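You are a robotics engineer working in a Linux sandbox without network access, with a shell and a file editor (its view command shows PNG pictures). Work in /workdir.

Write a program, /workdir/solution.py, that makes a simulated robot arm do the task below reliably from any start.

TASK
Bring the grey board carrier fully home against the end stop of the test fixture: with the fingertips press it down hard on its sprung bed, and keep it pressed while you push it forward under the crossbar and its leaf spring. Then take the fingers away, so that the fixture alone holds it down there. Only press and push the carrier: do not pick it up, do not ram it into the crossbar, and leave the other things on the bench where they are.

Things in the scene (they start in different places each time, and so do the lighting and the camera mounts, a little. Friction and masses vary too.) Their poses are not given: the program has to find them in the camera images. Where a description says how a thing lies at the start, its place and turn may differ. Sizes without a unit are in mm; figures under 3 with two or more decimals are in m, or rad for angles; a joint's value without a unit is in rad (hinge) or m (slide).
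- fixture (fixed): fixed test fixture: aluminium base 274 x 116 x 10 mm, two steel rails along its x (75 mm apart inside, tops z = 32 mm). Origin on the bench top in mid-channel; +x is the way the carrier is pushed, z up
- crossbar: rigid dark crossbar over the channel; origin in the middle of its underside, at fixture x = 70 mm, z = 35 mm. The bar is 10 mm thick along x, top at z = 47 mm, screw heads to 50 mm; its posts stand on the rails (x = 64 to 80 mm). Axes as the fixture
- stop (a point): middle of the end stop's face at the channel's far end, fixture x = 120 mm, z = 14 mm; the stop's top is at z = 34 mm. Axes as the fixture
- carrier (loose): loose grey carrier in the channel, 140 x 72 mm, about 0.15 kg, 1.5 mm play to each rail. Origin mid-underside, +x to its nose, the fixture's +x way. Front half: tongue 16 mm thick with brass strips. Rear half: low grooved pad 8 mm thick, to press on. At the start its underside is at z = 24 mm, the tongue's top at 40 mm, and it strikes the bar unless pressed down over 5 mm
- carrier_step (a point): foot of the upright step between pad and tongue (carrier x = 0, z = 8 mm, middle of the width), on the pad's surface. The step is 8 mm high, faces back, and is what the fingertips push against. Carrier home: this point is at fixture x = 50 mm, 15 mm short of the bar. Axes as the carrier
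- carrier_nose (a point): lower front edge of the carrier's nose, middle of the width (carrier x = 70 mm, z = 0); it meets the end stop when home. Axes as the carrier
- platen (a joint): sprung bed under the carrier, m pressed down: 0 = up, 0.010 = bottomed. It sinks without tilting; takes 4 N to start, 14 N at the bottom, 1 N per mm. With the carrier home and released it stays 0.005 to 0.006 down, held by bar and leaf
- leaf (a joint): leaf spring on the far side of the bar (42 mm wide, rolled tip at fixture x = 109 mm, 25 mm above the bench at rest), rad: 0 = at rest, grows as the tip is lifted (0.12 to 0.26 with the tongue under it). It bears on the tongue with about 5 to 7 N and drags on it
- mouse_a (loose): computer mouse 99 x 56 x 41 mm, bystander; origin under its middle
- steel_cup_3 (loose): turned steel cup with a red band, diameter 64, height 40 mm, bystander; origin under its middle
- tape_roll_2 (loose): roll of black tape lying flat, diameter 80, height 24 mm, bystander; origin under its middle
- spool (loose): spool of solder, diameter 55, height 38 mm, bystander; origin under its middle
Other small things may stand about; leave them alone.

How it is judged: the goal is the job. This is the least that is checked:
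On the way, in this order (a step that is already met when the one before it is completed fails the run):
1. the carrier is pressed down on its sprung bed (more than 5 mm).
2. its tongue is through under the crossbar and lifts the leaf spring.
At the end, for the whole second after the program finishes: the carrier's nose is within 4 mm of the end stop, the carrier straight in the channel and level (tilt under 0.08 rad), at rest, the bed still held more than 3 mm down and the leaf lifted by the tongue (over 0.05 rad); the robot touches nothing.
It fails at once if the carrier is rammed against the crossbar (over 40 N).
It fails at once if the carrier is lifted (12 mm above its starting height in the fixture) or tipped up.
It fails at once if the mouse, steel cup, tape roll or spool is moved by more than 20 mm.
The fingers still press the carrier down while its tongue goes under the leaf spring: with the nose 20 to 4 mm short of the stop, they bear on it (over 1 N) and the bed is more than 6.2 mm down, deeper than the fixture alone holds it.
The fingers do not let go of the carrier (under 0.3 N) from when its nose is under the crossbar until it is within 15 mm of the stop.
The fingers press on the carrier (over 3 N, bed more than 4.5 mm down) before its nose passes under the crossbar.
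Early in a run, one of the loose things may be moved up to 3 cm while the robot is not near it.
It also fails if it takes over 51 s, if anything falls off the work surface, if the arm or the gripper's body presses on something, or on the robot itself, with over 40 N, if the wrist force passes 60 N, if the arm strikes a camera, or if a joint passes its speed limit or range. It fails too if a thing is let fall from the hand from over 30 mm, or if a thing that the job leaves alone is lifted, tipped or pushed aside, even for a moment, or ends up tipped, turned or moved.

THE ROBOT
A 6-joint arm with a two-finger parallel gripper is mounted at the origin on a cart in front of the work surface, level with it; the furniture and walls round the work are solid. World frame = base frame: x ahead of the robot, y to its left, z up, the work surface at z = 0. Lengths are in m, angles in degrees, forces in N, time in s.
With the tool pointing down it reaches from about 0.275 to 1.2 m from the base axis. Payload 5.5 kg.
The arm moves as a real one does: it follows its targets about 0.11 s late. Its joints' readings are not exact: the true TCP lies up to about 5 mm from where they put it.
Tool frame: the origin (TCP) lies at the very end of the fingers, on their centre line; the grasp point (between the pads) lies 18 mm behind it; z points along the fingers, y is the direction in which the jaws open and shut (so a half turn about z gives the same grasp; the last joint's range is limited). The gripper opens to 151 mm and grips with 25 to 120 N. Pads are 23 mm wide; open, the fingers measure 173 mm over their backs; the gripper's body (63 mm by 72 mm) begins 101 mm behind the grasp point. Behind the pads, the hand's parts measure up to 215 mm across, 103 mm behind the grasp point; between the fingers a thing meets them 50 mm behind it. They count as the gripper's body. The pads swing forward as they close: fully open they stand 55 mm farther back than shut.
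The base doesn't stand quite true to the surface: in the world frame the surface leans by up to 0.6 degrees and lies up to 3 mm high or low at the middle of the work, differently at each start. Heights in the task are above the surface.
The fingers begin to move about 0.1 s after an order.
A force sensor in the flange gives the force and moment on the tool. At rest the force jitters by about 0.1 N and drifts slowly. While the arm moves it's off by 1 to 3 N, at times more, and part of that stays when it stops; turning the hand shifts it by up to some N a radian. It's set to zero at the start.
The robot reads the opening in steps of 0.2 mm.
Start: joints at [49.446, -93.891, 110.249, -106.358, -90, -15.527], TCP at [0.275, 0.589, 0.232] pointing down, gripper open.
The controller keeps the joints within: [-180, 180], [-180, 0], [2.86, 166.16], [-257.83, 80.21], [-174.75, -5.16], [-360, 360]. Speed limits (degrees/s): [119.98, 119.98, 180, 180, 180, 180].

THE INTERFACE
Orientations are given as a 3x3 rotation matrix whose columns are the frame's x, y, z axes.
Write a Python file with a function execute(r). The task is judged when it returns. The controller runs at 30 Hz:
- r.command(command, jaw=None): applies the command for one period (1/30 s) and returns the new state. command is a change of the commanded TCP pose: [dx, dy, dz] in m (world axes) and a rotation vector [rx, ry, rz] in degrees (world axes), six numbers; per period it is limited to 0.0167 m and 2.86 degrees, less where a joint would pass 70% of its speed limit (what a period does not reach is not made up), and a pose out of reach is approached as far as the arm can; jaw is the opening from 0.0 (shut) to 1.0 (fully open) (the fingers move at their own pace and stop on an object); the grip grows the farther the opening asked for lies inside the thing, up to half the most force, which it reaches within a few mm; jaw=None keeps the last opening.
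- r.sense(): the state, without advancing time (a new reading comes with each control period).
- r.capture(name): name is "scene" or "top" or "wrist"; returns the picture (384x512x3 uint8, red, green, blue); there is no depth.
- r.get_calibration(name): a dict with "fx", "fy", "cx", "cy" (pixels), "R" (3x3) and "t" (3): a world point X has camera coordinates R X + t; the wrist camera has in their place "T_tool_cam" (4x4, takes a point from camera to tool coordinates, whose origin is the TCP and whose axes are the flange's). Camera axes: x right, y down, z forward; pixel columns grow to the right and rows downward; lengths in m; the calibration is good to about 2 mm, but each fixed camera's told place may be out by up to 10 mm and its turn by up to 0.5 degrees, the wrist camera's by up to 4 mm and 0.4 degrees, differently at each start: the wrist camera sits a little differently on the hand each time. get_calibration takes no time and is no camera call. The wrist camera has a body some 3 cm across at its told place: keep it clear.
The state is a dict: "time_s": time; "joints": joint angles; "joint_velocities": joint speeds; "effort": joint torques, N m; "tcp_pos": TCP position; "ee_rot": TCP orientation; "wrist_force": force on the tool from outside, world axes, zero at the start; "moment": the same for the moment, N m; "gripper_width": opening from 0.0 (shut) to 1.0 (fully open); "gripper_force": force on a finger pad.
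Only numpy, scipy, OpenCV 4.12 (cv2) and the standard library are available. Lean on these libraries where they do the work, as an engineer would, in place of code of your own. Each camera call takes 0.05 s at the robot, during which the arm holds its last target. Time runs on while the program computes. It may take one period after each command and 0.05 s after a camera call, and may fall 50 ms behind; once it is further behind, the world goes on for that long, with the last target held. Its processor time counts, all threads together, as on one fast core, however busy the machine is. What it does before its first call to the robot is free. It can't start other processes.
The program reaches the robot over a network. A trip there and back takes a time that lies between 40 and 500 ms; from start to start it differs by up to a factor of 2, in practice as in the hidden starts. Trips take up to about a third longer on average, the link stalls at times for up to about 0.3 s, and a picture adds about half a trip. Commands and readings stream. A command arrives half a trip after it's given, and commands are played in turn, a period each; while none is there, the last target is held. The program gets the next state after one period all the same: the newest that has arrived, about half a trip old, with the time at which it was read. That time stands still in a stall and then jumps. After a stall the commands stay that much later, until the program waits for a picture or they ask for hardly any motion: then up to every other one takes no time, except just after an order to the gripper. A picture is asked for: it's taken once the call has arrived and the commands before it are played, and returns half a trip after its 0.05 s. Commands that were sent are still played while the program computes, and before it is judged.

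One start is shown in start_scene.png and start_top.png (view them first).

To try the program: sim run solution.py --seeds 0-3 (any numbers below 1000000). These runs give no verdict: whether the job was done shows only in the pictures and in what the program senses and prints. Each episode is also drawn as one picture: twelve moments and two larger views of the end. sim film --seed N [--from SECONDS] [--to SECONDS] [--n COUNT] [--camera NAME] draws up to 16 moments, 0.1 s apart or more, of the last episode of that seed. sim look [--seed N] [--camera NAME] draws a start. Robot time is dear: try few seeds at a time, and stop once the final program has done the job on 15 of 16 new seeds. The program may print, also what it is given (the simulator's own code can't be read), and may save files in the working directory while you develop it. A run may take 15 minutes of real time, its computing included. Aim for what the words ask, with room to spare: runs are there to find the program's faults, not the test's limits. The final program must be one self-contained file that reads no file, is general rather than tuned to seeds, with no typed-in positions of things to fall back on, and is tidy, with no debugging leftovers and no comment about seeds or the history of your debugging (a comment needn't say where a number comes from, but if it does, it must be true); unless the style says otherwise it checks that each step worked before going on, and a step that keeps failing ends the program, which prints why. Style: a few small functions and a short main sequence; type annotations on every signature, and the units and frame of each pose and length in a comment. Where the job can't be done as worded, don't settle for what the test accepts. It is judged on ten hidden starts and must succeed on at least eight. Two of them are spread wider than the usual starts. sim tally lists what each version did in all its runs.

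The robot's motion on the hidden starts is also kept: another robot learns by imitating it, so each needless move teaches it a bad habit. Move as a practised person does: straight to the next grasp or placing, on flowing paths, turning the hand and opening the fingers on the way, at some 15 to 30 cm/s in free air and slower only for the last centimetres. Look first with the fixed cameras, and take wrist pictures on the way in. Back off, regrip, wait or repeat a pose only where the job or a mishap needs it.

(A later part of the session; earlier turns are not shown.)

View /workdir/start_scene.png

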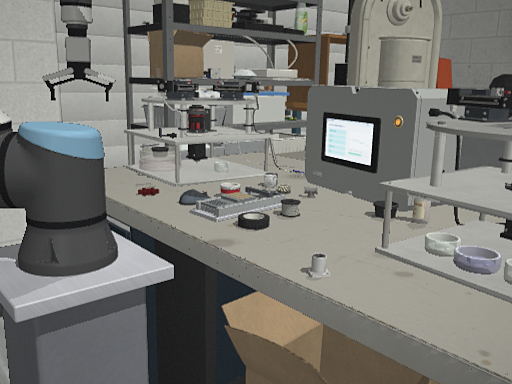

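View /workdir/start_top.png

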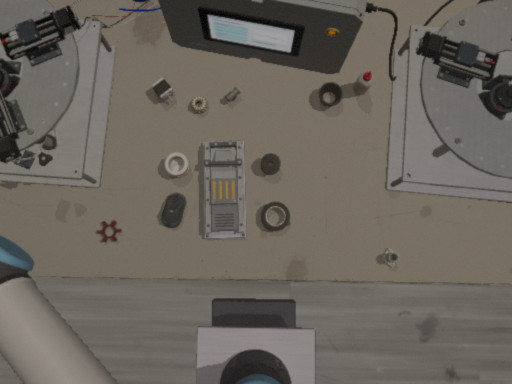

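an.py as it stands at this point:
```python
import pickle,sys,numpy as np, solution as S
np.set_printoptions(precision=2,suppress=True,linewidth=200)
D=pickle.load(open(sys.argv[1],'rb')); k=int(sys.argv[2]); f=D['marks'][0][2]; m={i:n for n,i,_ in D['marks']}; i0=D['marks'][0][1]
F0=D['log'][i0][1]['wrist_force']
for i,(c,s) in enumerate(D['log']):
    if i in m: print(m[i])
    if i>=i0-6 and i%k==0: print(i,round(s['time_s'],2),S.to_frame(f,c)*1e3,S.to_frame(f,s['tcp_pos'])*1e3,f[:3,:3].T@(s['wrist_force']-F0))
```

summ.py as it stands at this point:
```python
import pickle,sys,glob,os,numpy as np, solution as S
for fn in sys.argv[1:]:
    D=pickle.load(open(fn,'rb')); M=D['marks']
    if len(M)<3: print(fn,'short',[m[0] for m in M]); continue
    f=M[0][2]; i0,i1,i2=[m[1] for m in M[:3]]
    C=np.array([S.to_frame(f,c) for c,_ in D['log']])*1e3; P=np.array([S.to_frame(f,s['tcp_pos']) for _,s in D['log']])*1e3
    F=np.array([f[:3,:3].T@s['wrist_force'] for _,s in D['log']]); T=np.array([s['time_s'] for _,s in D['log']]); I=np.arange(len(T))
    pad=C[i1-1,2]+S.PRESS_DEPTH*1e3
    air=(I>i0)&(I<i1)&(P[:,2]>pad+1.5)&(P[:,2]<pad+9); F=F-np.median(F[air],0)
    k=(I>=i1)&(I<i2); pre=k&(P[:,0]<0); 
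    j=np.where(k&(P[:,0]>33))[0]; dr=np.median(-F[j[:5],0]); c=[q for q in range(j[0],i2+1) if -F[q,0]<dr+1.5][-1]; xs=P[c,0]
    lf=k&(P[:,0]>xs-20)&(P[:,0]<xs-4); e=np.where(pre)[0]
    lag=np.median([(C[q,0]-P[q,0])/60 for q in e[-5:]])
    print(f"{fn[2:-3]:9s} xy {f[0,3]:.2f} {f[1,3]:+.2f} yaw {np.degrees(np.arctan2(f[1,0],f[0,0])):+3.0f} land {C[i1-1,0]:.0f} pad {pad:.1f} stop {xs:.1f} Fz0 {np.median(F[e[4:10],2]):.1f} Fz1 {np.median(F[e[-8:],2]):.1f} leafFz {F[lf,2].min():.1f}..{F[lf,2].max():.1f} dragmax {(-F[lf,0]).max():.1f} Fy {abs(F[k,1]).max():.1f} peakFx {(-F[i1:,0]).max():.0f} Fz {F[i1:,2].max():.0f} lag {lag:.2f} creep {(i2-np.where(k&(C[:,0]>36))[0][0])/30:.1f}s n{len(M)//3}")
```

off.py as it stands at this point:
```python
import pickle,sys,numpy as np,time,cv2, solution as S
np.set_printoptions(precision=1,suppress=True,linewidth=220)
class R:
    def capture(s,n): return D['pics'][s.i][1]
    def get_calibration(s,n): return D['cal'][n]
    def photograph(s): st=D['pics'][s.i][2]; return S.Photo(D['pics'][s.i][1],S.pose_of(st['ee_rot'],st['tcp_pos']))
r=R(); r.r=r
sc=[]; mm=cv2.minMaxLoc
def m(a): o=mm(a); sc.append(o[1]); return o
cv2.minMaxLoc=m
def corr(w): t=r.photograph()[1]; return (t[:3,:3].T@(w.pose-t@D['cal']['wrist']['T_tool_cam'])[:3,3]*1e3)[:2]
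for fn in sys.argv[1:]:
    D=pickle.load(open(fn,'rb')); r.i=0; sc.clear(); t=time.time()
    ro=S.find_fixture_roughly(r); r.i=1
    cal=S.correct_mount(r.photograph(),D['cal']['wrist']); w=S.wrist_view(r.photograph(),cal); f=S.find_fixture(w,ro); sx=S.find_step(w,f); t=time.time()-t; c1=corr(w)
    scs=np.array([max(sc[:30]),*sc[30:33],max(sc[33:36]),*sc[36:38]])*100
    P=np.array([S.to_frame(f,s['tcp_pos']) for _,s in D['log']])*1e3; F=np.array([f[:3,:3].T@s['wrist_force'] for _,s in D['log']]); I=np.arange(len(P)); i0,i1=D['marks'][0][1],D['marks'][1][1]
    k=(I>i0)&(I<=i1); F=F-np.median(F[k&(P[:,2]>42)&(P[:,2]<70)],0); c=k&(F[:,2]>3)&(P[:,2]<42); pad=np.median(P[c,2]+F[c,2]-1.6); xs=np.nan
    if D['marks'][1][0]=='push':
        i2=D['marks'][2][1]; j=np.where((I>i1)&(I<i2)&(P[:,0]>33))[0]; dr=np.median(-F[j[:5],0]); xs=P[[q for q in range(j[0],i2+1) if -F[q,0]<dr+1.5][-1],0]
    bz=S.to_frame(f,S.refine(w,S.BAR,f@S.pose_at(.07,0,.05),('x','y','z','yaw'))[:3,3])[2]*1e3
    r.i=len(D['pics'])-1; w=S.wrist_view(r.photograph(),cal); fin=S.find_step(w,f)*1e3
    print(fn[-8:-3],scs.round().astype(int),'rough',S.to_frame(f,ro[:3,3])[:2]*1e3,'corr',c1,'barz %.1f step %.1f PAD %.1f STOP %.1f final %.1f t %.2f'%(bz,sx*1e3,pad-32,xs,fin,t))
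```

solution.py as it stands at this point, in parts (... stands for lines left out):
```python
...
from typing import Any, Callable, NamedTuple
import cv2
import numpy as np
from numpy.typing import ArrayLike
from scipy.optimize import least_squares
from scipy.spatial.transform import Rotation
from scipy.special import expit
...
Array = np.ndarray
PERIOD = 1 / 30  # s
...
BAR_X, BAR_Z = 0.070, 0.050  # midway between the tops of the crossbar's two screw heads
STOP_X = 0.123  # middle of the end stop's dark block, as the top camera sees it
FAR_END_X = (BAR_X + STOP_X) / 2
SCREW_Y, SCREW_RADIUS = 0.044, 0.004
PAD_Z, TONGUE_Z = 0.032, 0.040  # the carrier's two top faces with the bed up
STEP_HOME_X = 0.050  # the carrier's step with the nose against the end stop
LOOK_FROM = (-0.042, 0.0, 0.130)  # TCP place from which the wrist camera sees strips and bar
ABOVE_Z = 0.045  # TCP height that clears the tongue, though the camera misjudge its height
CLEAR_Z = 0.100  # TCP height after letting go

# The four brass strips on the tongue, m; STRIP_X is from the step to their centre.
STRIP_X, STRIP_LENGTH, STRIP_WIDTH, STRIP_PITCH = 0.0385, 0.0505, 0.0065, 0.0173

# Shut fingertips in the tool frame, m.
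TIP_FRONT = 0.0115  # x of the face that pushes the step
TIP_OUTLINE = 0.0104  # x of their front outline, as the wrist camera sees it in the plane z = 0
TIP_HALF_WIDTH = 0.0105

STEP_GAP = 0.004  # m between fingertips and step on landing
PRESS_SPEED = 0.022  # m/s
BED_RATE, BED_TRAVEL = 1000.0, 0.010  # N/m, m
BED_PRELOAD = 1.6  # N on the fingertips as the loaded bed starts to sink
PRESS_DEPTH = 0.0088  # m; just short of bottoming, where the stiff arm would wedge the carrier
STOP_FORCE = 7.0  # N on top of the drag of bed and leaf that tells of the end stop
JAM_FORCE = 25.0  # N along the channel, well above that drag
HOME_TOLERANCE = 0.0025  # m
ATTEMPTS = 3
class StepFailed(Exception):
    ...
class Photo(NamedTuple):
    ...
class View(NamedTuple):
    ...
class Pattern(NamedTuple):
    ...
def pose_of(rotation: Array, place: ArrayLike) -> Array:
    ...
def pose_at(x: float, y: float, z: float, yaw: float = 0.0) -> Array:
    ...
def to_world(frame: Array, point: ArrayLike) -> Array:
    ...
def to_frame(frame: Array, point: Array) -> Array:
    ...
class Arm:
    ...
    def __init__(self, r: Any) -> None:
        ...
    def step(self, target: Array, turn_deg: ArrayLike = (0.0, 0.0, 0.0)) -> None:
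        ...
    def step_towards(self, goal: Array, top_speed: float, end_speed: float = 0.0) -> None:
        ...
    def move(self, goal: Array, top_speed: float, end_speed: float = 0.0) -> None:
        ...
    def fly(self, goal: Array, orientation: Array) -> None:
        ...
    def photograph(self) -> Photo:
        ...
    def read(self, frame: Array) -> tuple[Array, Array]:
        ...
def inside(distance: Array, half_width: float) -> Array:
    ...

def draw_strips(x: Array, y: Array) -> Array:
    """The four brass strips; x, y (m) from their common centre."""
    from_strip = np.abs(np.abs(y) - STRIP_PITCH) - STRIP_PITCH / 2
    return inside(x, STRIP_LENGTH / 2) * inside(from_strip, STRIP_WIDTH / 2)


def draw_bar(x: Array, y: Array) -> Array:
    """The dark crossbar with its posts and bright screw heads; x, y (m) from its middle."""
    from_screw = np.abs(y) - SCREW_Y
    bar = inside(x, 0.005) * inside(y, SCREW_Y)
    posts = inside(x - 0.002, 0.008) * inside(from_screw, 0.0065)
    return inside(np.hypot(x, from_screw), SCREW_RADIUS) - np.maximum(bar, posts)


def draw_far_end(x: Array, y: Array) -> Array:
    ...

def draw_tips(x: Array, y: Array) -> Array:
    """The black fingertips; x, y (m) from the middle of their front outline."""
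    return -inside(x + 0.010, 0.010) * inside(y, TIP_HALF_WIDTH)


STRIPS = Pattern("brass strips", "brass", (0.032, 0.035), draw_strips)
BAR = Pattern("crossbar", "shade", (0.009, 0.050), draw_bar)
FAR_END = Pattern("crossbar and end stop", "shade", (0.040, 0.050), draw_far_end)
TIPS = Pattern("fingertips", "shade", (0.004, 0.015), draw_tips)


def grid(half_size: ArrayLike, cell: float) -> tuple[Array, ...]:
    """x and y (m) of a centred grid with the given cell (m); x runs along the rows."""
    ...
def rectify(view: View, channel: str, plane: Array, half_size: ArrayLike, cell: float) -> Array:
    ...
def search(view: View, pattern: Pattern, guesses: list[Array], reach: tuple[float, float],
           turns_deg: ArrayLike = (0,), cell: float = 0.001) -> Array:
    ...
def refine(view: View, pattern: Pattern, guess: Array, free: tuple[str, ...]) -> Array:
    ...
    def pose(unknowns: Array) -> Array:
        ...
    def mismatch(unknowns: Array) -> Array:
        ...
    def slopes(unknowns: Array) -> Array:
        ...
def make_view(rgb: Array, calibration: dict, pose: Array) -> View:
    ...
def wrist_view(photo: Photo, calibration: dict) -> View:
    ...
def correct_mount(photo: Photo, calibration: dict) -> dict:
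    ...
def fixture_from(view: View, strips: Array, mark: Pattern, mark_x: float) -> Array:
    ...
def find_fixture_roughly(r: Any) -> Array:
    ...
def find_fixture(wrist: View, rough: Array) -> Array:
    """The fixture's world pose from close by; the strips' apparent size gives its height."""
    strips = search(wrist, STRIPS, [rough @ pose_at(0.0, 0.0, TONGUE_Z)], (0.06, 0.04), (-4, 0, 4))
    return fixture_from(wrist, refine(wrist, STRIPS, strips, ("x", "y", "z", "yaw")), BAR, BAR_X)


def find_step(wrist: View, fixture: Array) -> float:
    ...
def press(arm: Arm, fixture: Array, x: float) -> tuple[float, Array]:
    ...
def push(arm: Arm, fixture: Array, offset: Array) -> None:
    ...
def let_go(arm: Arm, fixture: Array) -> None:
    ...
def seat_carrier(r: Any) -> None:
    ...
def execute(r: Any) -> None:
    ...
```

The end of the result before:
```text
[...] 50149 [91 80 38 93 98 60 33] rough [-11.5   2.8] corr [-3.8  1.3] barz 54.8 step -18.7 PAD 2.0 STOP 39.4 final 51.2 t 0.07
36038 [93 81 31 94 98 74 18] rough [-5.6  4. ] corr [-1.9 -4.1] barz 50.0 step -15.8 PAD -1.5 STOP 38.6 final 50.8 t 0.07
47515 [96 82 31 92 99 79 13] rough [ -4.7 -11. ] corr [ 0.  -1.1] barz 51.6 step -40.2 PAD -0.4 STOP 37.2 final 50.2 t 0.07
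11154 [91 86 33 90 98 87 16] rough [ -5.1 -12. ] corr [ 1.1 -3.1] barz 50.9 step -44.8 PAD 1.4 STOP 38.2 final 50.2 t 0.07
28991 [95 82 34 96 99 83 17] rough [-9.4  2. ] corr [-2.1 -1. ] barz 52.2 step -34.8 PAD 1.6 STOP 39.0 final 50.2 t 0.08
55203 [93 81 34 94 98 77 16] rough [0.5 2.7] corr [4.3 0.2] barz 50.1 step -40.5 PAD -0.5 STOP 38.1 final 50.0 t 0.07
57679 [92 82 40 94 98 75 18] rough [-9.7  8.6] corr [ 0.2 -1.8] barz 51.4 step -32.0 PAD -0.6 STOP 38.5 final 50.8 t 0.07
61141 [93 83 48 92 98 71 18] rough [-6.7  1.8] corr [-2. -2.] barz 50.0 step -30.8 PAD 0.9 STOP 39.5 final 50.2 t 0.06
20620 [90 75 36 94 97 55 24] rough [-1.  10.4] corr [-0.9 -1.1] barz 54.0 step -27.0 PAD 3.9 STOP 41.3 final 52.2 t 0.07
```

```bash
cd /workdir; python - <<'E'
import pickle,numpy as np,cv2,solution as S
o=[]
for n in ('20620','50149','19893','31258'):
    D=pickle.load(open(f'd/r_{n}.pk','rb')); c=[];cal=None
    for i in (1,-1):
        _,rgb,st,_=D['pics'][i]; p=S.Photo(rgb,S.pose_of(st['ee_rot'],st['tcp_pos'])); cal=cal or S.correct_mount(p,D['cal']['wrist']); v=S.wrist_view(p,cal)
        a=np.exp(S.rectify(v,'shade',D['marks'][0][2]@S.pose_at(.07,0,.05),(.06,.06),.0003))-10; a=np.rot90(np.clip(a,0,255).astype('uint8')).copy(); a[200,::6]=255; c.append(a)
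    o.append(np.vstack(c))
cv2.imwrite('m.png',np.hstack(o))
E
ls -t pics | head -3; python an.py d/r_20620.pk 2 | awk '/push/{f=1} f' | sed -n 18,45p
```

View /workdir/m.png

```text
film_44_215.png
film_44_214.png
film_44_213.png
198 7.3 [20.83  0.   26.68] [-3.56 -0.6  27.19] [-3.58  0.18  9.67]
200 7.38 [24.29 -0.   26.68] [ 0.95 -0.6  27.19] [-3.65  0.19  9.25]
202 7.45 [27.2   0.   26.68] [ 5.29 -0.6  27.2 ] [-3.7   0.3   9.44]
204 7.5 [29.64 -0.   26.68] [ 8.09 -0.58 27.19] [-3.15  0.11  9.24]
206 7.53 [31.7  -0.   26.68] [ 9.94 -0.54 27.13] [-4.73  0.56  8.53]
208 7.65 [33.42 -0.   26.68] [16.39 -0.25 26.79] [-7.15  0.25  4.52]
210 7.68 [34.87 -0.   26.68] [18.24 -0.17 26.68] [-7.26  0.47  4.25]
212 7.75 [36.09 -0.   26.68] [21.87 -0.1  26.63] [-7.41  0.22  4.79]
214 7.78 [37.12 -0.   26.68] [23.54 -0.1  26.67] [-6.64  0.43  5.36]
216 7.85 [37.46 -0.   27.18] [26.49 -0.08 26.63] [-6.8   0.28  4.9 ]
218 7.93 [37.52 -0.   27.68] [29.55 -0.09 26.63] [-6.34  0.2   4.86]
220 8.02 [37.59  0.   27.68] [32.01 -0.08 26.62] [-6.07 -0.44  4.83]
222 8.12 [37.66  0.   27.68] [34.44 -0.11 26.67] [-5.25  0.05  4.74]
224 8.17 [37.72  0.   27.68] [35.4  -0.11 26.68] [-4.6   0.02  4.69]
226 8.24 [37.79  0.   27.68] [36.52 -0.1  26.72] [-4.57  0.05  3.89]
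228 8.31 [38.43  0.   27.68] [36.96 -0.06 27.1 ] [-5.   -0.01  4.21]
230 8.37 [38.75  0.   27.68] [37.18 -0.09 27.45] [-4.88 -0.12  4.03]
232 8.43 [38.94  0.   27.68] [37.29 -0.08 27.59] [-4.53 -0.17  3.56]
234 8.5 [39.02  0.   27.68] [37.34 -0.07 27.62] [-4.63 -0.17  3.36]
236 8.57 [39.09  0.   27.68] [37.44 -0.07 27.62] [-4.84 -0.28  3.36]
238 8.62 [39.21  0.   27.68] [37.7  -0.05 27.61] [-5.1   0.11  3.71]
240 8.72 [39.63  0.   27.68] [38.29 -0.04 27.61] [-4.88  0.11  3.72]
242 8.76 [40.12 -0.   27.68] [38.45 -0.04 27.61] [-4.68  0.13  3.39]
244 8.78 [40.19  0.   27.68] [38.51 -0.04 27.61] [-4.91  0.11  3.51]
246 8.85 [40.28 -0.   27.68] [38.64 -0.04 27.61] [-4.87  0.01  3.45]
248 8.98 [40.47 -0.   27.68] [38.87 -0.03 27.6 ] [-4.83  0.22  3.59]
250 9.04 [40.71  0.   27.68] [39.15 -0.03 27.6 ] [-4.68 -0.    3.26]
252 9.11 [41.06 -0.   27.68] [39.54 -0.02 27.6 ] [-4.37  0.06  3.78]
```

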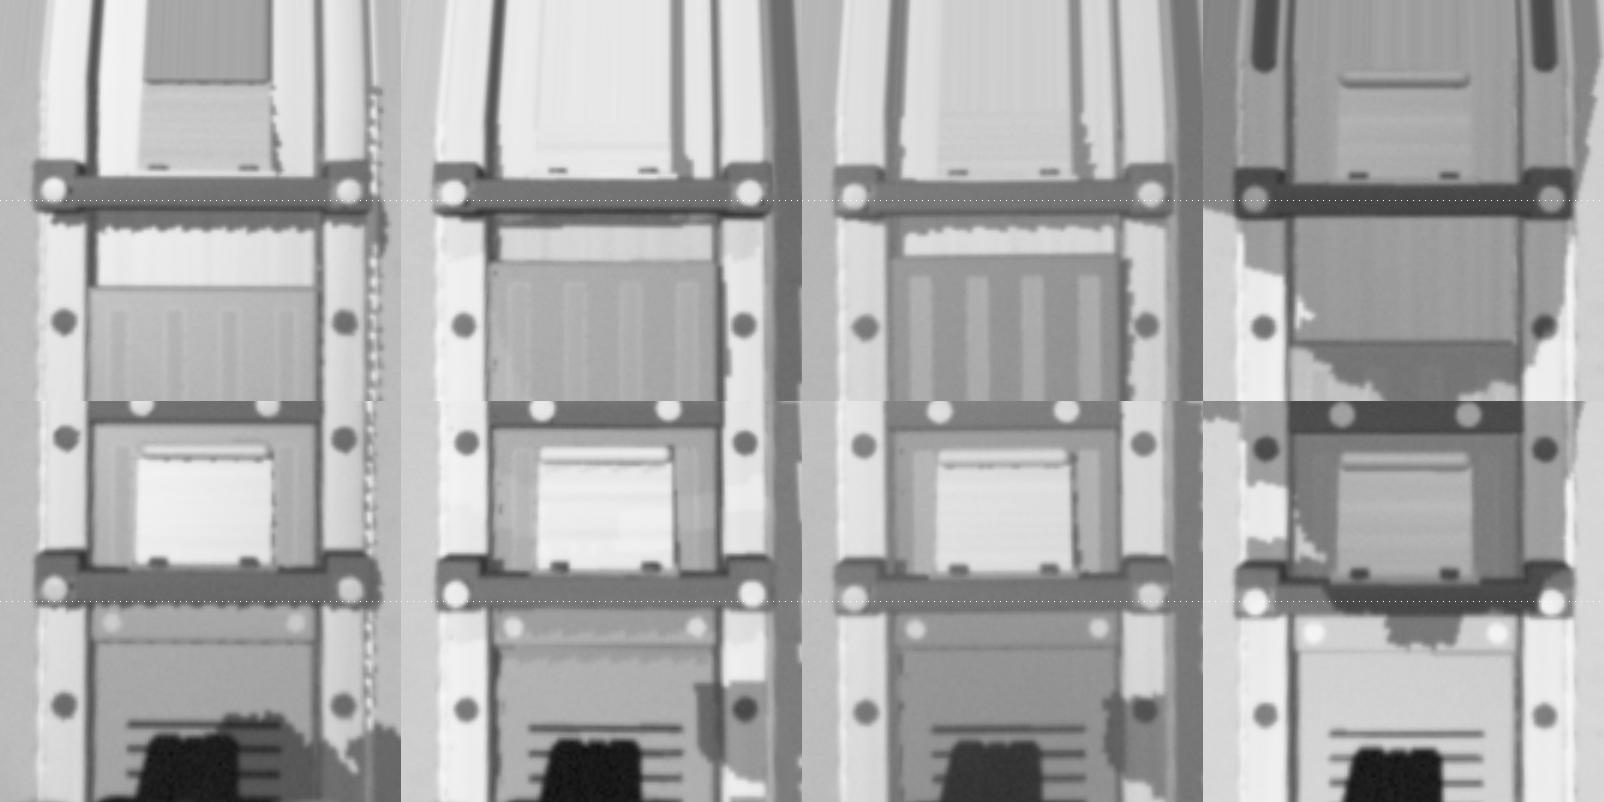

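```bash
cd /workdir; python - <<'E'
s=open('solution.py').read()
s=s.replace('''def draw_bar(''','''def draw_screw(x: Array, y: Array) -> Array:
    """A bright screw head of the crossbar; x, y (m) from its centre."""
    return inside(np.hypot(x, y), SCREW_RADIUS)


def draw_bar(''')
s=s.replace("return inside(np.hypot(x, from_screw), SCREW_RADIUS) - ","return draw_screw(x, from_screw) - ")
s=s.replace('''BAR = Pattern''','''SCREW = Pattern("crossbar's screw head", "shade", (0.005, 0.005), draw_screw)
BAR = Pattern''')
s=s.replace('''    """The fixture's world pose from close by; the strips' apparent size gives its height."""''','''    """The fixture's world pose from close by.

    The strips' apparent size gives its height. The crossbar's screw heads give the rest,
    as the bar's own shadow blurs its edges.
    """''')
s=s.replace('''    return fixture_from(wrist, refine(wrist, STRIPS, strips, ("x", "y", "z", "yaw")), BAR, BAR_X)
''','''    strips = refine(wrist, STRIPS, strips, ("x", "y", "z", "yaw"))
    fixture = fixture_from(wrist, strips, BAR, BAR_X)
    heads = []  # world, m
    for y in (SCREW_Y, -SCREW_Y):
        head = search(wrist, SCREW, [fixture @ pose_at(BAR_X, y, BAR_Z)], (0.005, 0.003))
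        heads.append(refine(wrist, SCREW, head, ("x", "y"))[:3, 3])
    across = heads[0] - heads[1]
    bar = pose_at(*np.mean(heads, axis=0), np.arctan2(-across[0], across[1]))
    return bar @ pose_at(-BAR_X, 0.0, -BAR_Z)
''')
open('solution.py','w').write(s)
o=open('off.py').read()
o=o.replace("*sc[36:38]","*sc[36:40]").replace("'rough',S.to_frame(f,ro[:3,3])[:2]*1e3,'corr',c1,","'dyaw %.1f'%np.degrees((np.linalg.inv(f)@D['marks'][0][2])[1,0]),")
open('off.py','w').write(o)
E
mv d/r_* old; python off.py old/r_*
```

```text
11154 [91 86 33 90 98 87 16 95 95] dyaw 0.0 barz 51.0 step -45.5 PAD 1.4 STOP 37.5 final 49.5 t 0.08
15861 [94 79 39 92 98 79 12 94 95] dyaw 0.2 barz 51.5 step -37.0 PAD 1.9 STOP 38.1 final 49.2 t 0.07
17550 [96 85 40 92 99 82 12 97 93] dyaw 0.1 barz 51.7 step -37.0 PAD -1.1 STOP 36.8 final 49.0 t 0.07
17709 [97 82 31 93 98 77 21 94 94] dyaw 0.1 barz 50.1 step -15.5 PAD -1.1 STOP 35.4 final 48.7 t 0.07
18978 [91 83 36 94 98 79 18 95 96] dyaw -0.2 barz 51.6 step -24.7 PAD 2.2 STOP 37.6 final 49.2 t 0.08
19893 [91 81 28 95 98 73 17 97 93] dyaw 0.4 barz 54.3 step -18.3 PAD 1.6 STOP 38.3 final 49.0 t 0.08
20620 [90 75 36 94 97 55 24 96 95] dyaw -0.3 barz 52.4 step -30.2 PAD 3.9 STOP 38.2 final 49.2 t 0.08
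24556 [92 85 38 93 98 75 14 91 94] dyaw 0.2 barz 50.1 step -36.5 PAD 0.1 STOP 36.8 final 49.2 t 0.08
_2466 [95 80 29 96 99 67 19 93 94] dyaw 0.4 barz 54.9 step -15.8 PAD 0.2 STOP 36.6 final 48.5 t 0.08
27115 [95 86 40 94 99 81 12 97 96] dyaw -0.1 barz 50.9 step -35.0 PAD -2.5 STOP 36.3 final 49.2 t 0.07
28991 [95 82 34 96 99 83 17 96 96] dyaw 0.0 barz 52.1 step -36.0 PAD 1.6 STOP 37.8 final 49.0 t 0.08
31258 [92 80 10 92 98 93 15 96 94] dyaw -0.0 barz 49.9 step -46.0 PAD 2.3 STOP 37.3 final 48.7 t 0.08
36038 [93 81 31 94 98 74 18 93 93] dyaw -0.2 barz 50.2 step -17.2 PAD -1.5 STOP 36.9 final 49.0 t 0.08
37847 [96 85 44 94 99 80 20 94 95] dyaw 0.1 barz 50.5 step -30.0 PAD 2.8 STOP 36.9 final 48.7 t 0.08
38323 [97 80 27 91 97 75 15 93 96] dyaw -0.2 barz 50.7 step -41.7 PAD 1.9 STOP 37.1 final 48.7 t 0.08
40875 [87 70 38 96 96 79 15 98 99] dyaw -0.5 barz 50.3 step -36.2 PAD 4.6 STOP 38.5 final 49.0 t 0.08
43093 [94 85 34 90 98 86 15 94 94] dyaw 0.1 barz 50.0 step -19.2 PAD 0.6 STOP 38.5 final 50.0 t 0.08
43768 [92 87 34 92 98 82 23 94 98] dyaw 0.1 barz 51.1 step -19.2 PAD 1.0 STOP 37.1 final 49.2 t 0.07
44631 [95 86 36 94 98 81 10 92 94] dyaw 0.0 barz 49.7 step -43.0 PAD -1.5 STOP 37.1 final 49.2 t 0.08
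_4616 [95 81 24 98 99 80 16 96 97] dyaw -0.1 barz 51.9 step -15.8 PAD -0.3 STOP 38.0 final 49.5 t 0.07
47515 [96 82 31 92 99 79 13 95 94] dyaw -0.0 barz 51.9 step -41.7 PAD -0.4 STOP 35.6 final 48.5 t 0.07
48812 [92 82 35 89 98 79 20 96 95] dyaw -0.0 barz 51.4 step -31.0 PAD 2.1 STOP 37.7 final 49.0 t 0.08
49938 [90 84 33 94 99 79 15 97 94] dyaw 0.1 barz 50.8 step -44.2 PAD 3.0 STOP 36.8 final 49.0 t 0.08
50149 [91 80 38 93 98 60 33 93 88] dyaw 0.0 barz 54.9 step -21.0 PAD 2.0 STOP 37.0 final 48.7 t 0.07
52122 [94 86 38 95 99 76 19 93 92] dyaw 0.1 barz 50.4 step -27.2 PAD 3.9 STOP 38.5 final 49.0 t 0.08
55069 [95 81 41 95 99 70 26 92 94] dyaw -0.1 barz 50.4 step -24.0 PAD 0.1 STOP 36.3 final 49.0 t 0.08
55203 [93 81 34 94 98 77 16 98 94] dyaw -0.1 barz 49.9 step -40.5 PAD -0.5 STOP 38.1 final 50.0 t 0.08
57495 [94 84 38 92 98 70 31 94 93] dyaw -0.0 barz 52.7 step -34.2 PAD -0.2 STOP 36.9 final 49.0 t 0.07
57678 [91 77 32 94 98 90  9 98 95] dyaw 0.3 barz 48.8 step -33.0 PAD -0.0 STOP 36.6 final 49.0 t 0.08
57679 [92 82 40 94 98 75 18 95 94] dyaw -0.1 barz 53.3 step -34.0 PAD -0.6 STOP 36.6 final 48.7 t 0.07
61141 [93 83 48 92 98 71 18 97 94] dyaw 0.3 barz 50.5 step -31.5 PAD 0.9 STOP 38.7 final 49.2 t 0.07
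78578 [88 79 37 94 99 67 20 92 97] dyaw -0.3 barz 51.0 step -25.0 PAD 4.2 STOP 38.3 final 48.7 t 0.07
86296 [88 80 37 91 98 70 18 87 90] dyaw -0.0 barz 49.5 step -34.0 PAD 0.4 STOP 36.4 final 48.5 t 0.08
_8813 [93 85 39 92 99 75 17 95 96] dyaw -0.1 barz 50.0 step -28.5 PAD 2.3 STOP 37.3 final 48.7 t 0.07
```

```bash
cd /workdir; sed -i 's/TIP_OUTLINE = 0.0104/TIP_OUTLINE = 0.0093/; s/= 0.0385, 0.0505/= 0.0375, 0.0505/' solution.py; python off.py old/r_* | awk '{print $(NF-4), $(NF-2)}' | tr '\n' ';'; echo
cat solution.py wrap.txt > dev.py; for s in 300-307 308-315; do sim run dev.py --seeds $s | grep -v -e drawn -e printed: -e '^8 run' | sed 's/peaks (.*limit)//' | tr '\n' ' ' | sed 's/seed /\nseed /g'; done; echo; python summ.py $(ls -tr d/r_*); ls -t pics | head -2
```

```text
38.4 50.5;39.0 50.2;38.1 50.0;36.5 49.7;38.7 50.2;39.4 50.0;39.2 50.2;38.0 50.2;37.7 49.5;37.4 50.2;38.8 50.0;38.3 49.7;37.6 50.0;38.6 49.7;38.2 49.7;39.4 50.0;39.7 51.0;38.1 50.2;38.2 50.2;39.1 50.5;36.7 49.5;38.8 50.0;38.5 50.0;38.2 49.7;39.6 50.0;37.4 50.0;39.2 51.0;38.0 50.0;37.7 50.0;37.7 49.7;39.8 50.2;39.4 49.7;37.3 49.5;38.8 49.7;

seed 300: ran (11.12 s, 0.11 s of it while the program computed)   : {'wrist_N': 17.51, 'joint_speed': 0.31}     Carrier home: its step is seen at fixture x = 49.7 mm     d/r_50287.pk 
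seed 301: ran (11.28 s, 0.1 s of it while the program computed)   : {'wrist_N': 17.74, 'joint_speed': 0.26}     Carrier home: its step is seen at fixture x = 50.2 mm     d/r_53892.pk 
seed 302: ran (11.12 s, 0.1 s of it while the program computed)   : {'wrist_N': 17.71, 'joint_speed': 0.27}     Carrier home: its step is seen at fixture x = 50.2 mm     d/r_19870.pk 
seed 303: ran (12.22 s, 0.1 s of it while the program computed)   : {'wrist_N': 17.76, 'joint_speed': 0.3}     Carrier home: its step is seen at fixture x = 49.5 mm     d/r_42228.pk 
seed 304: ran (12.5 s, 0.05 s of it while the program computed)   : {'wrist_N': 17.03, 'joint_speed': 0.29}     Carrier home: its step is seen at fixture x = 49.7 mm     d/r_32538.pk 
seed 305: ran (11.87 s, 0.05 s of it while the program computed)   : {'wrist_N': 15.91, 'joint_speed': 0.26}     Carrier home: its step is seen at fixture x = 49.7 mm     d/r_22811.pk 
seed 306: ran (11.76 s, 0.11 s of it while the program computed)   : {'wrist_N': 19.0, 'joint_speed': 0.28}     Carrier home: its step is seen at fixture x = 50.2 mm     d/r_12804.pk 
seed 307: ran (11.79 s, 0.05 s of it while the program computed)   : {'wrist_N': 17.91, 'joint_speed': 0.27}     Carrier home: its step is seen at fixture x = 50.2 mm     d/r_39188.pk 
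seed 308: ran (12.38 s)   : {'wrist_N': 18.42, 'joint_speed': 0.29}     Carrier home: its step is seen at fixture x = 50.0 mm     d/r_20808.pk 
seed 309: ran (12.51 s, 0.05 s of it while the program computed)   : {'wrist_N': 18.38, 'joint_speed': 0.27}     Carrier home: its step is seen at fixture x = 50.0 mm     d/r_39569.pk 
seed 310: ran (11.77 s, 0.05 s of it while the program computed)   : {'wrist_N': 15.28, 'joint_speed': 0.25}     Carrier home: its step is seen at fixture x = 49.7 mm     d/r_44536.pk 
seed 311: ran (11.59 s, 0.11 s of it while the program computed)   : {'wrist_N': 16.8, 'joint_speed': 0.27}     Carrier home: its step is seen at fixture x = 50.0 mm     d/r_30314.pk 
seed 312: ran (12.07 s)   : {'wrist_N': 14.6, 'joint_speed': 0.32}     Carrier home: its step is seen at fixture x = 50.0 mm     d/r_38900.pk 
seed 313: ran (12.06 s, 0.05 s of it while the program computed)   : {'wrist_N': 16.92, 'joint_speed': 0.27}     Carrier home: its step is seen at fixture x = 50.0 mm     d/r_42902.pk 
seed 314: ran (11.66 s, 0.1 s of it while the program computed)   : {'wrist_N': 17.95, 'joint_speed': 0.27}     Carrier home: its step is seen at fixture x = 50.0 mm     d/r_39564.pk 
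seed 315: ran (11.57 s, 0.11 s of it while the program computed)   : {'wrist_N': 19.44, 'joint_speed': 0.27}     Carrier home: its step is seen at fixture x = 49.7 mm     d/r_32020.pk 
r_19870   xy 0.52 +0.08 yaw  +2 land -54 pad 32.1 stop 38.2 Fz0 10.0 Fz1 10.1 leafFz 5.7..7.3 dragmax 7.3 Fy 1.2 peakFx 15 Fz 11 lag 0.28 creep 1.1s n1
r_50287   xy 0.48 +0.03 yaw -13 land -38 pad 31.4 stop 37.8 Fz0 9.8 Fz1 9.4 leafFz 5.0..6.1 dragmax 7.9 Fy 0.6 peakFx 16 Fz 10 lag 0.31 creep 1.1s n1
r_53892   xy 0.60 +0.01 yaw +22 land -33 pad 33.8 stop 38.6 Fz0 9.6 Fz1 9.4 leafFz 4.5..5.0 dragmax 6.7 Fy 2.0 peakFx 16 Fz 10 lag 0.33 creep 1.2s n1
r_42228   xy 0.54 -0.09 yaw -12 land -36 pad 32.5 stop 38.0 Fz0 9.8 Fz1 9.5 leafFz 4.8..5.8 dragmax 6.9 Fy 1.0 peakFx 16 Fz 10 lag 0.44 creep 1.3s n1
r_32538   xy 0.49 +0.06 yaw  +6 land -54 pad 34.8 stop 39.0 Fz0 10.1 Fz1 9.7 leafFz 4.6..5.5 dragmax 7.8 Fy 1.2 peakFx 16 Fz 11 lag 0.53 creep 1.9s n1
r_22811   xy 0.57 +0.04 yaw  +2 land -58 pad 34.9 stop 39.5 Fz0 9.8 Fz1 9.5 leafFz 4.5..6.2 dragmax 5.8 Fy 1.1 peakFx 14 Fz 10 lag 0.30 creep 1.4s n1
r_39188   xy 0.60 -0.04 yaw +21 land -53 pad 34.0 stop 38.9 Fz0 10.1 Fz1 9.4 leafFz 4.2..5.2 dragmax 7.5 Fy 2.3 peakFx 16 Fz 10 lag 0.31 creep 1.4s n1
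r_12804   xy 0.57 -0.11 yaw +18 land -31 pad 34.2 stop 39.5 Fz0 9.8 Fz1 9.5 leafFz 4.7..5.6 dragmax 8.0 Fy 2.9 peakFx 17 Fz 10 lag 0.43 creep 1.5s n1
r_30314   xy 0.51 +0.10 yaw +10 land -56 pad 36.0 stop 38.9 Fz0 9.8 Fz1 9.8 leafFz 5.1..6.1 dragmax 7.5 Fy 0.9 peakFx 15 Fz 11 lag 0.33 creep 1.6s n1
r_20808   xy 0.56 -0.08 yaw  +0 land -53 pad 32.3 stop 37.9 Fz0 10.0 Fz1 10.0 leafFz 5.4..7.3 dragmax 7.1 Fy 1.3 peakFx 17 Fz 11 lag 0.40 creep 1.2s n1
r_39569   xy 0.53 +0.03 yaw  +6 land -53 pad 34.1 stop 39.4 Fz0 9.7 Fz1 9.5 leafFz 5.2..6.2 dragmax 8.2 Fy 1.7 peakFx 17 Fz 10 lag 0.38 creep 1.9s n1
r_44536   xy 0.52 +0.19 yaw  +9 land -53 pad 33.3 stop 37.8 Fz0 9.7 Fz1 9.9 leafFz 4.7..5.7 dragmax 6.1 Fy 1.6 peakFx 14 Fz 10 lag 0.61 creep 1.5s n1
r_42902   xy 0.56 -0.00 yaw  -5 land -41 pad 29.9 stop 37.6 Fz0 9.5 Fz1 9.5 leafFz 5.5..6.1 dragmax 6.7 Fy 0.8 peakFx 15 Fz 10 lag 0.51 creep 1.2s n1
r_38900   xy 0.48 -0.02 yaw -25 land -43 pad 31.4 stop 38.4 Fz0 9.9 Fz1 9.4 leafFz 4.9..5.9 dragmax 5.9 Fy 1.1 peakFx 13 Fz 10 lag 0.36 creep 1.3s n1
r_39564   xy 0.55 +0.05 yaw  +3 land -56 pad 29.7 stop 38.4 Fz0 9.5 Fz1 9.5 leafFz 5.6..6.9 dragmax 8.7 Fy 1.0 peakFx 16 Fz 10 lag 0.35 creep 1.2s n1
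r_32020   xy 0.56 +0.03 yaw +11 land -30 pad 31.9 stop 38.3 Fz0 10.1 Fz1 10.1 leafFz 5.7..6.6 dragmax 8.5 Fy 1.9 peakFx 17 Fz 11 lag 0.36 creep 1.2s n1
film_60_315.png
film_60_314.png
```

```bash
cd /workdir; sim run solution.py --seeds 400; cp $(ls -t pics/film_*_400.png | head -1) m.png; sim tally | tail -20; awk 'length>100' solution.py; sed -n 1,52p solution.py; sed -n '/the job$/,$p' solution.py
```

View /workdir/m.png

```text
seed 400: ran (10.76 s)
  peaks (forces smoothed over 0.04 s; joint_speed as a share of its limit): {'wrist_N': 17.12, 'joint_speed': 0.32}
  printed:
    Carrier home: its step is seen at fixture x = 50.2 mm
seed 400 drawn, picture: /workdir/pics/film_61_400.png
1 run
version 1, p0.py: 1 runs, on seeds 0; peak wrist force 0 N, highest fall 0 mm, largest shift of a thing to be left alone 0 mm
version 2, p1.py: 1 runs, on seeds 0; peak wrist force 60 N, highest fall 0 mm, largest shift of a thing to be left alone 0 mm
version 3, p1.py: 1 runs, on seeds 0; peak wrist force 60 N, highest fall 0 mm, largest shift of a thing to be left alone 0 mm
version 4, dev.py: 3 runs, on seeds 0-2; peak wrist force 21 N, highest fall 0 mm, largest shift of a thing to be left alone 0 mm
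version 5, dev.py: 6 runs, on seeds 3-8; peak wrist force 61 N, highest fall 0 mm, largest shift of a thing to be left alone 0 mm
version 6, dev.py: 7 runs, on seeds 3-5,9-12; peak wrist force 33 N, highest fall 0 mm, largest shift of a thing to be left alone 0 mm
version 7, t.py: 1 runs, on seeds 13; peak wrist force 16 N, highest fall 0 mm, largest shift of a thing to be left alone 0 mm
version 8, dev.py: 8 runs, on seeds 100-107; peak wrist force 20 N, highest fall 0 mm, largest shift of a thing to be left alone 0 mm
version 9, dev.py: 16 runs, on seeds 200-215; peak wrist force 21 N, highest fall 0 mm, largest shift of a thing to be left alone 0 mm
version 10, dev.py: 16 runs, on seeds 300-315; peak wrist force 19 N, highest fall 0 mm, largest shift of a thing to be left alone 0 mm
version 11, solution.py as it stands: 1 runs, on seeds 400; peak wrist force 17 N, highest fall 0 mm, largest shift of a thing to be left alone 0 mm
"""Press the board carrier down on its sprung bed and push it home under the crossbar.

Lengths are in m, forces in N, times in s and angles in rad unless a name says degrees.
A pose is a 4x4 matrix that takes points from its own frame to the world (robot base) frame.
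The fixture frame has its origin on the bench in mid-channel, +x the way of the push, z up.
"""
from typing import Any, Callable, NamedTuple

import cv2
import numpy as np
from numpy.typing import ArrayLike
from scipy.optimize import least_squares
from scipy.spatial.transform import Rotation
from scipy.special import expit

cv2.setNumThreads(1)
Array = np.ndarray
PERIOD = 1 / 30  # s

# Fixture frame, m.
BAR_X, BAR_Z = 0.070, 0.050  # midway between the tops of the crossbar's two screw heads
STOP_X = 0.123  # middle of the end stop's dark block, as the top camera sees it
FAR_END_X = (BAR_X + STOP_X) / 2
SCREW_Y, SCREW_RADIUS = 0.044, 0.004
PAD_Z, TONGUE_Z = 0.032, 0.040  # the carrier's two top faces with the bed up
STEP_HOME_X = 0.050  # the carrier's step with the nose against the end stop
LOOK_FROM = (-0.042, 0.0, 0.130)  # TCP place from which the wrist camera sees strips and bar
ABOVE_Z = 0.045  # TCP height that clears the tongue, though the camera misjudge its height
CLEAR_Z = 0.100  # TCP height after letting go

# The four brass strips on the tongue, m; STRIP_X is from the step to their centre.
STRIP_X, STRIP_LENGTH, STRIP_WIDTH, STRIP_PITCH = 0.0375, 0.0505, 0.0065, 0.0173

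# Shut fingertips in the tool frame, m.
TIP_FRONT = 0.0115  # x of the face that pushes the step
TIP_OUTLINE = 0.0093  # x of their front outline, as the wrist camera sees it in the plane z = 0
TIP_HALF_WIDTH = 0.0105

STEP_GAP = 0.004  # m between fingertips and step on landing
PRESS_SPEED = 0.022  # m/s
BED_RATE, BED_TRAVEL = 1000.0, 0.010  # N/m, m
BED_PRELOAD = 1.6  # N on the fingertips as the loaded bed starts to sink
PRESS_DEPTH = 0.0088  # m; just short of bottoming, where the stiff arm would wedge the carrier
STOP_FORCE = 7.0  # N on top of the drag of bed and leaf that tells of the end stop
JAM_FORCE = 25.0  # N along the channel, well above that drag
HOME_TOLERANCE = 0.0025  # m
ATTEMPTS = 3


class StepFailed(Exception):
    """A step of the job did not have the expected result."""

# ---------------------------------------------------------------- the job

def press(arm: Arm, fixture: Array, x: float) -> tuple[float, Array]:
    """Feel for the pad straight below, at fixture x (m), and press the bed down.

    Readings come late, so the target never leads them by more than the bed can give.
    Returns the pressed TCP's fixture z (m) and the force sensor's offset (fixture axes, N).
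    """
    in_air, pad_heights = [arm.read(fixture)[1]], []  # forces (N); fixture z of the free pad (m)
    for _ in range(round(5.0 / PERIOD)):
        place, force = arm.read(fixture)
        offset = np.median(in_air[-9:], axis=0)
        load = (force - offset)[2]
        if place[2] > ABOVE_Z or load < 0.75 * BED_PRELOAD:
            in_air.append(force)
            load, pad_heights = 0.0, []
        depth = np.clip((load - BED_PRELOAD) / BED_RATE, 0.0, BED_TRAVEL)
        if depth > 0.001:
            pad_heights.append(place[2] + depth)
        pad_z = np.median(pad_heights[-9:]) if pad_heights else min(place[2], ABOVE_Z)
        if depth > 0.004 and pad_z > TONGUE_Z - 0.001:
            raise StepFailed("the fingertips met something above the carrier's pad")
        if pad_z < PAD_Z - 0.010:
            break
        goal = to_world(fixture, (x, 0.0, pad_z - PRESS_DEPTH))
        if depth > PRESS_DEPTH - 0.002:
            arm.move(goal, PRESS_SPEED)
            return pad_z - PRESS_DEPTH, offset
        arm.step_towards(goal, PRESS_SPEED)
    raise StepFailed("the sprung bed was not felt under the fingertips")


def push(arm: Arm, fixture: Array, offset: Array) -> None:
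    """Slide the pressed carrier along the channel until the end stop is felt.

    offset is the force sensor's (fixture axes, N). Beyond the expected end the target leads
    the readings only a little, which bounds the force on the stop however late they come.
    """
    home = STEP_HOME_X - TIP_FRONT  # fixture x of the TCP, m
    lead, least_speed = 0.0017, 0.001  # m, m/s
    z = to_frame(fixture, arm.target)[2]
    drag = 0.0  # N
    while (x := to_frame(fixture, arm.target)[0]) < home + 0.010:
        place, force = arm.read(fixture)
        resistance = (offset - force)[0]
        if place[0] < home - 0.005:
            if resistance > JAM_FORCE:
                raise StepFailed(f"the carrier jammed {1000 * (home - place[0]):.0f} mm short")
            drag = resistance
        elif resistance > drag + STOP_FORCE:
            return
        goal = max(home - 0.001, place[0] + lead, x + least_speed * PERIOD)
        ease = 0.001 if x > home - 0.0012 else 0.0  # m up: the stop's push-back bends the arm down
        speed = np.interp(home - x, [0.002, 0.020], [0.015, 0.06])  # m/s
        arm.step_towards(to_world(fixture, (goal, 0.0, z + ease)), speed)
    raise StepFailed("the end stop was not felt")


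def let_go(arm: Arm, fixture: Array) -> None:
    """Ease the push off and lift the fingers clear, without dragging the carrier back."""
    x, y, z = to_frame(fixture, arm.target)  # m
    x = min(x, arm.read(fixture)[0][0])
    arm.move(to_world(fixture, (x, y, z + 0.001)), 0.03, 0.03)
    arm.move(to_world(fixture, (x - 0.001, y, z + 0.010)), 0.06, 0.06)
    arm.move(to_world(fixture, (x - 0.005, y, CLEAR_Z)), 0.20)


def seat_carrier(r: Any) -> None:
    """Look, press, push and let go; repeat only if the carrier is then not seen to be home."""
    rough = find_fixture_roughly(r)
    arm = Arm(r)
    pointing_down = rough[:3, :3] @ np.diag([1.0, -1.0, -1.0])  # wrist camera on the bar's side
    arm.fly(to_world(rough, LOOK_FROM), pointing_down)
    photo = arm.photograph()
    calibration = correct_mount(photo, r.get_calibration("wrist"))
    wrist = wrist_view(photo, calibration)
    fixture = find_fixture(wrist, rough)
    step_x = find_step(wrist, fixture)
    pressed_z = None  # fixture z of the TCP with the bed down, m
    for _ in range(ATTEMPTS):
        x = step_x - STEP_GAP - TIP_FRONT  # fixture x of the TCP on landing, m
        arm.move(to_world(fixture, (x, 0.0, ABOVE_Z)), 0.18, PRESS_SPEED)
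        try:
            if pressed_z is None:
                pressed_z, offset = press(arm, fixture, x)
            else:  # the bar may now be holding the bed down, which would mislead press()
                arm.move(to_world(fixture, (x, 0.0, pressed_z)), PRESS_SPEED)
            push(arm, fixture, offset)
        except StepFailed as mishap:
            print(f"Backing off: {mishap}")
        let_go(arm, fixture)
        step_x = find_step(wrist_view(arm.photograph(), calibration), fixture)
        if step_x > STEP_HOME_X - HOME_TOLERANCE:
            print(f"Carrier home: its step is seen at fixture x = {1000 * step_x:.1f} mm")
            return
    raise StepFailed(f"the carrier is not home after {ATTEMPTS} attempts")


def execute(r: Any) -> None:
    """Do the job, or print why it could not be done."""
    try:
        seat_carrier(r)
    except StepFailed as failure:
        print(f"Giving up: {failure}")
```

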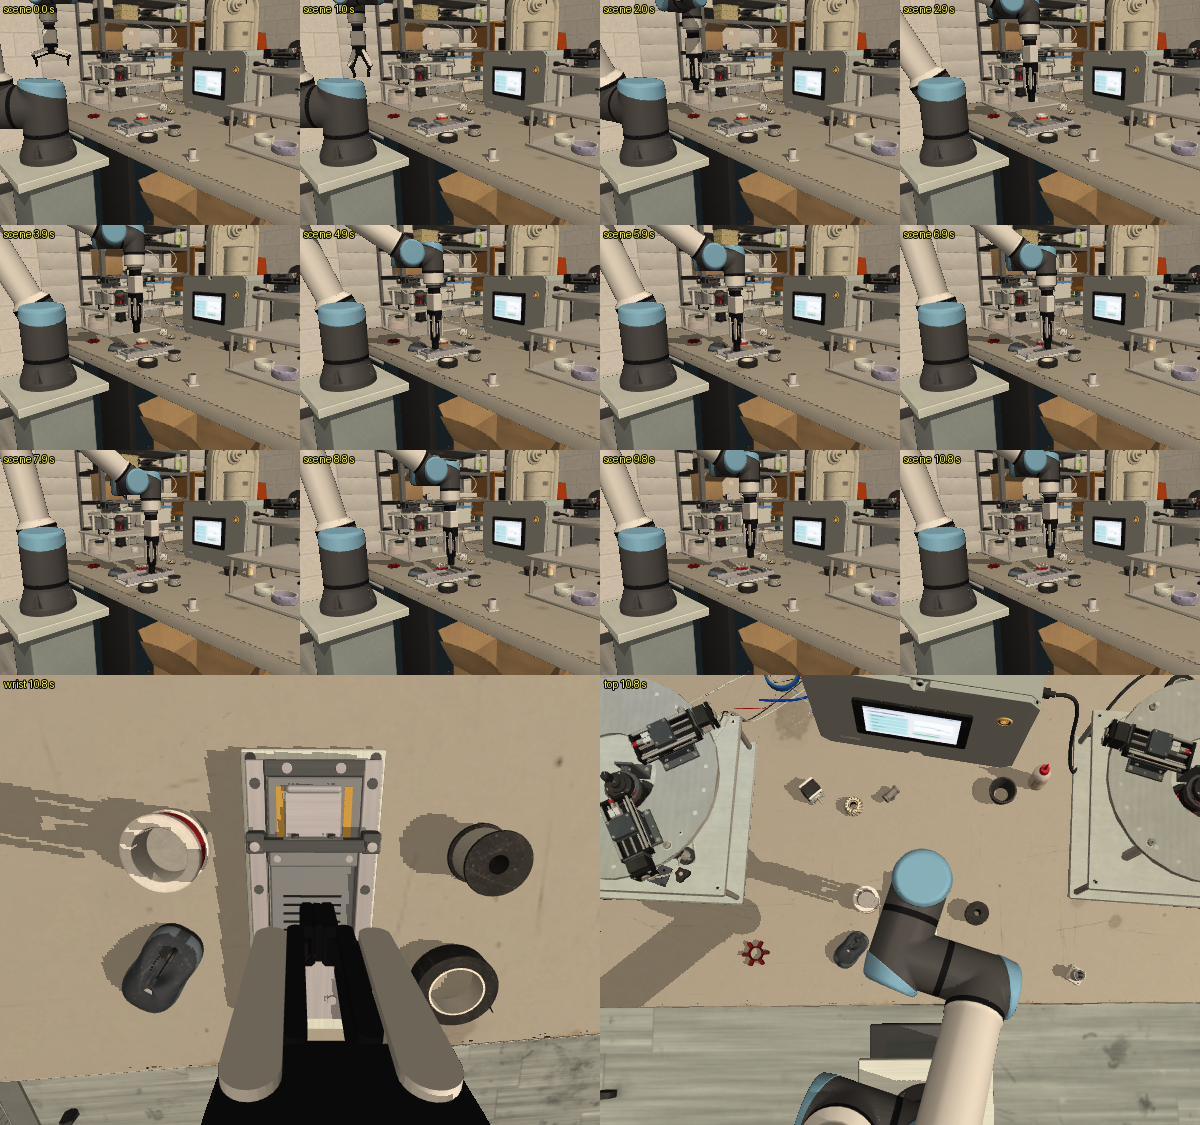

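```bash
cd /workdir; cp solution.py /tmp/before.py; sed -i 's/^TIP_OUTLINE = 0.0093  # .*/TIP_OUTLINE = 0.0093  # x, in the plane z = 0, assigned to their front outline in a wrist picture/' solution.py
python -c "
import ast; print(ast.dump(ast.parse(open('/tmp/before.py').read()))==ast.dump(ast.parse(open('solution.py').read())))"
rm -rf p0.py p1.py t.py dev.py wrap.txt an.py off.py summ.py show.py rect.py tip.py tv.py cv.py m.png z.png d old __pycache__; ls
```

```text
True
pics
solution.py
start_scene.png
start_top.png
```

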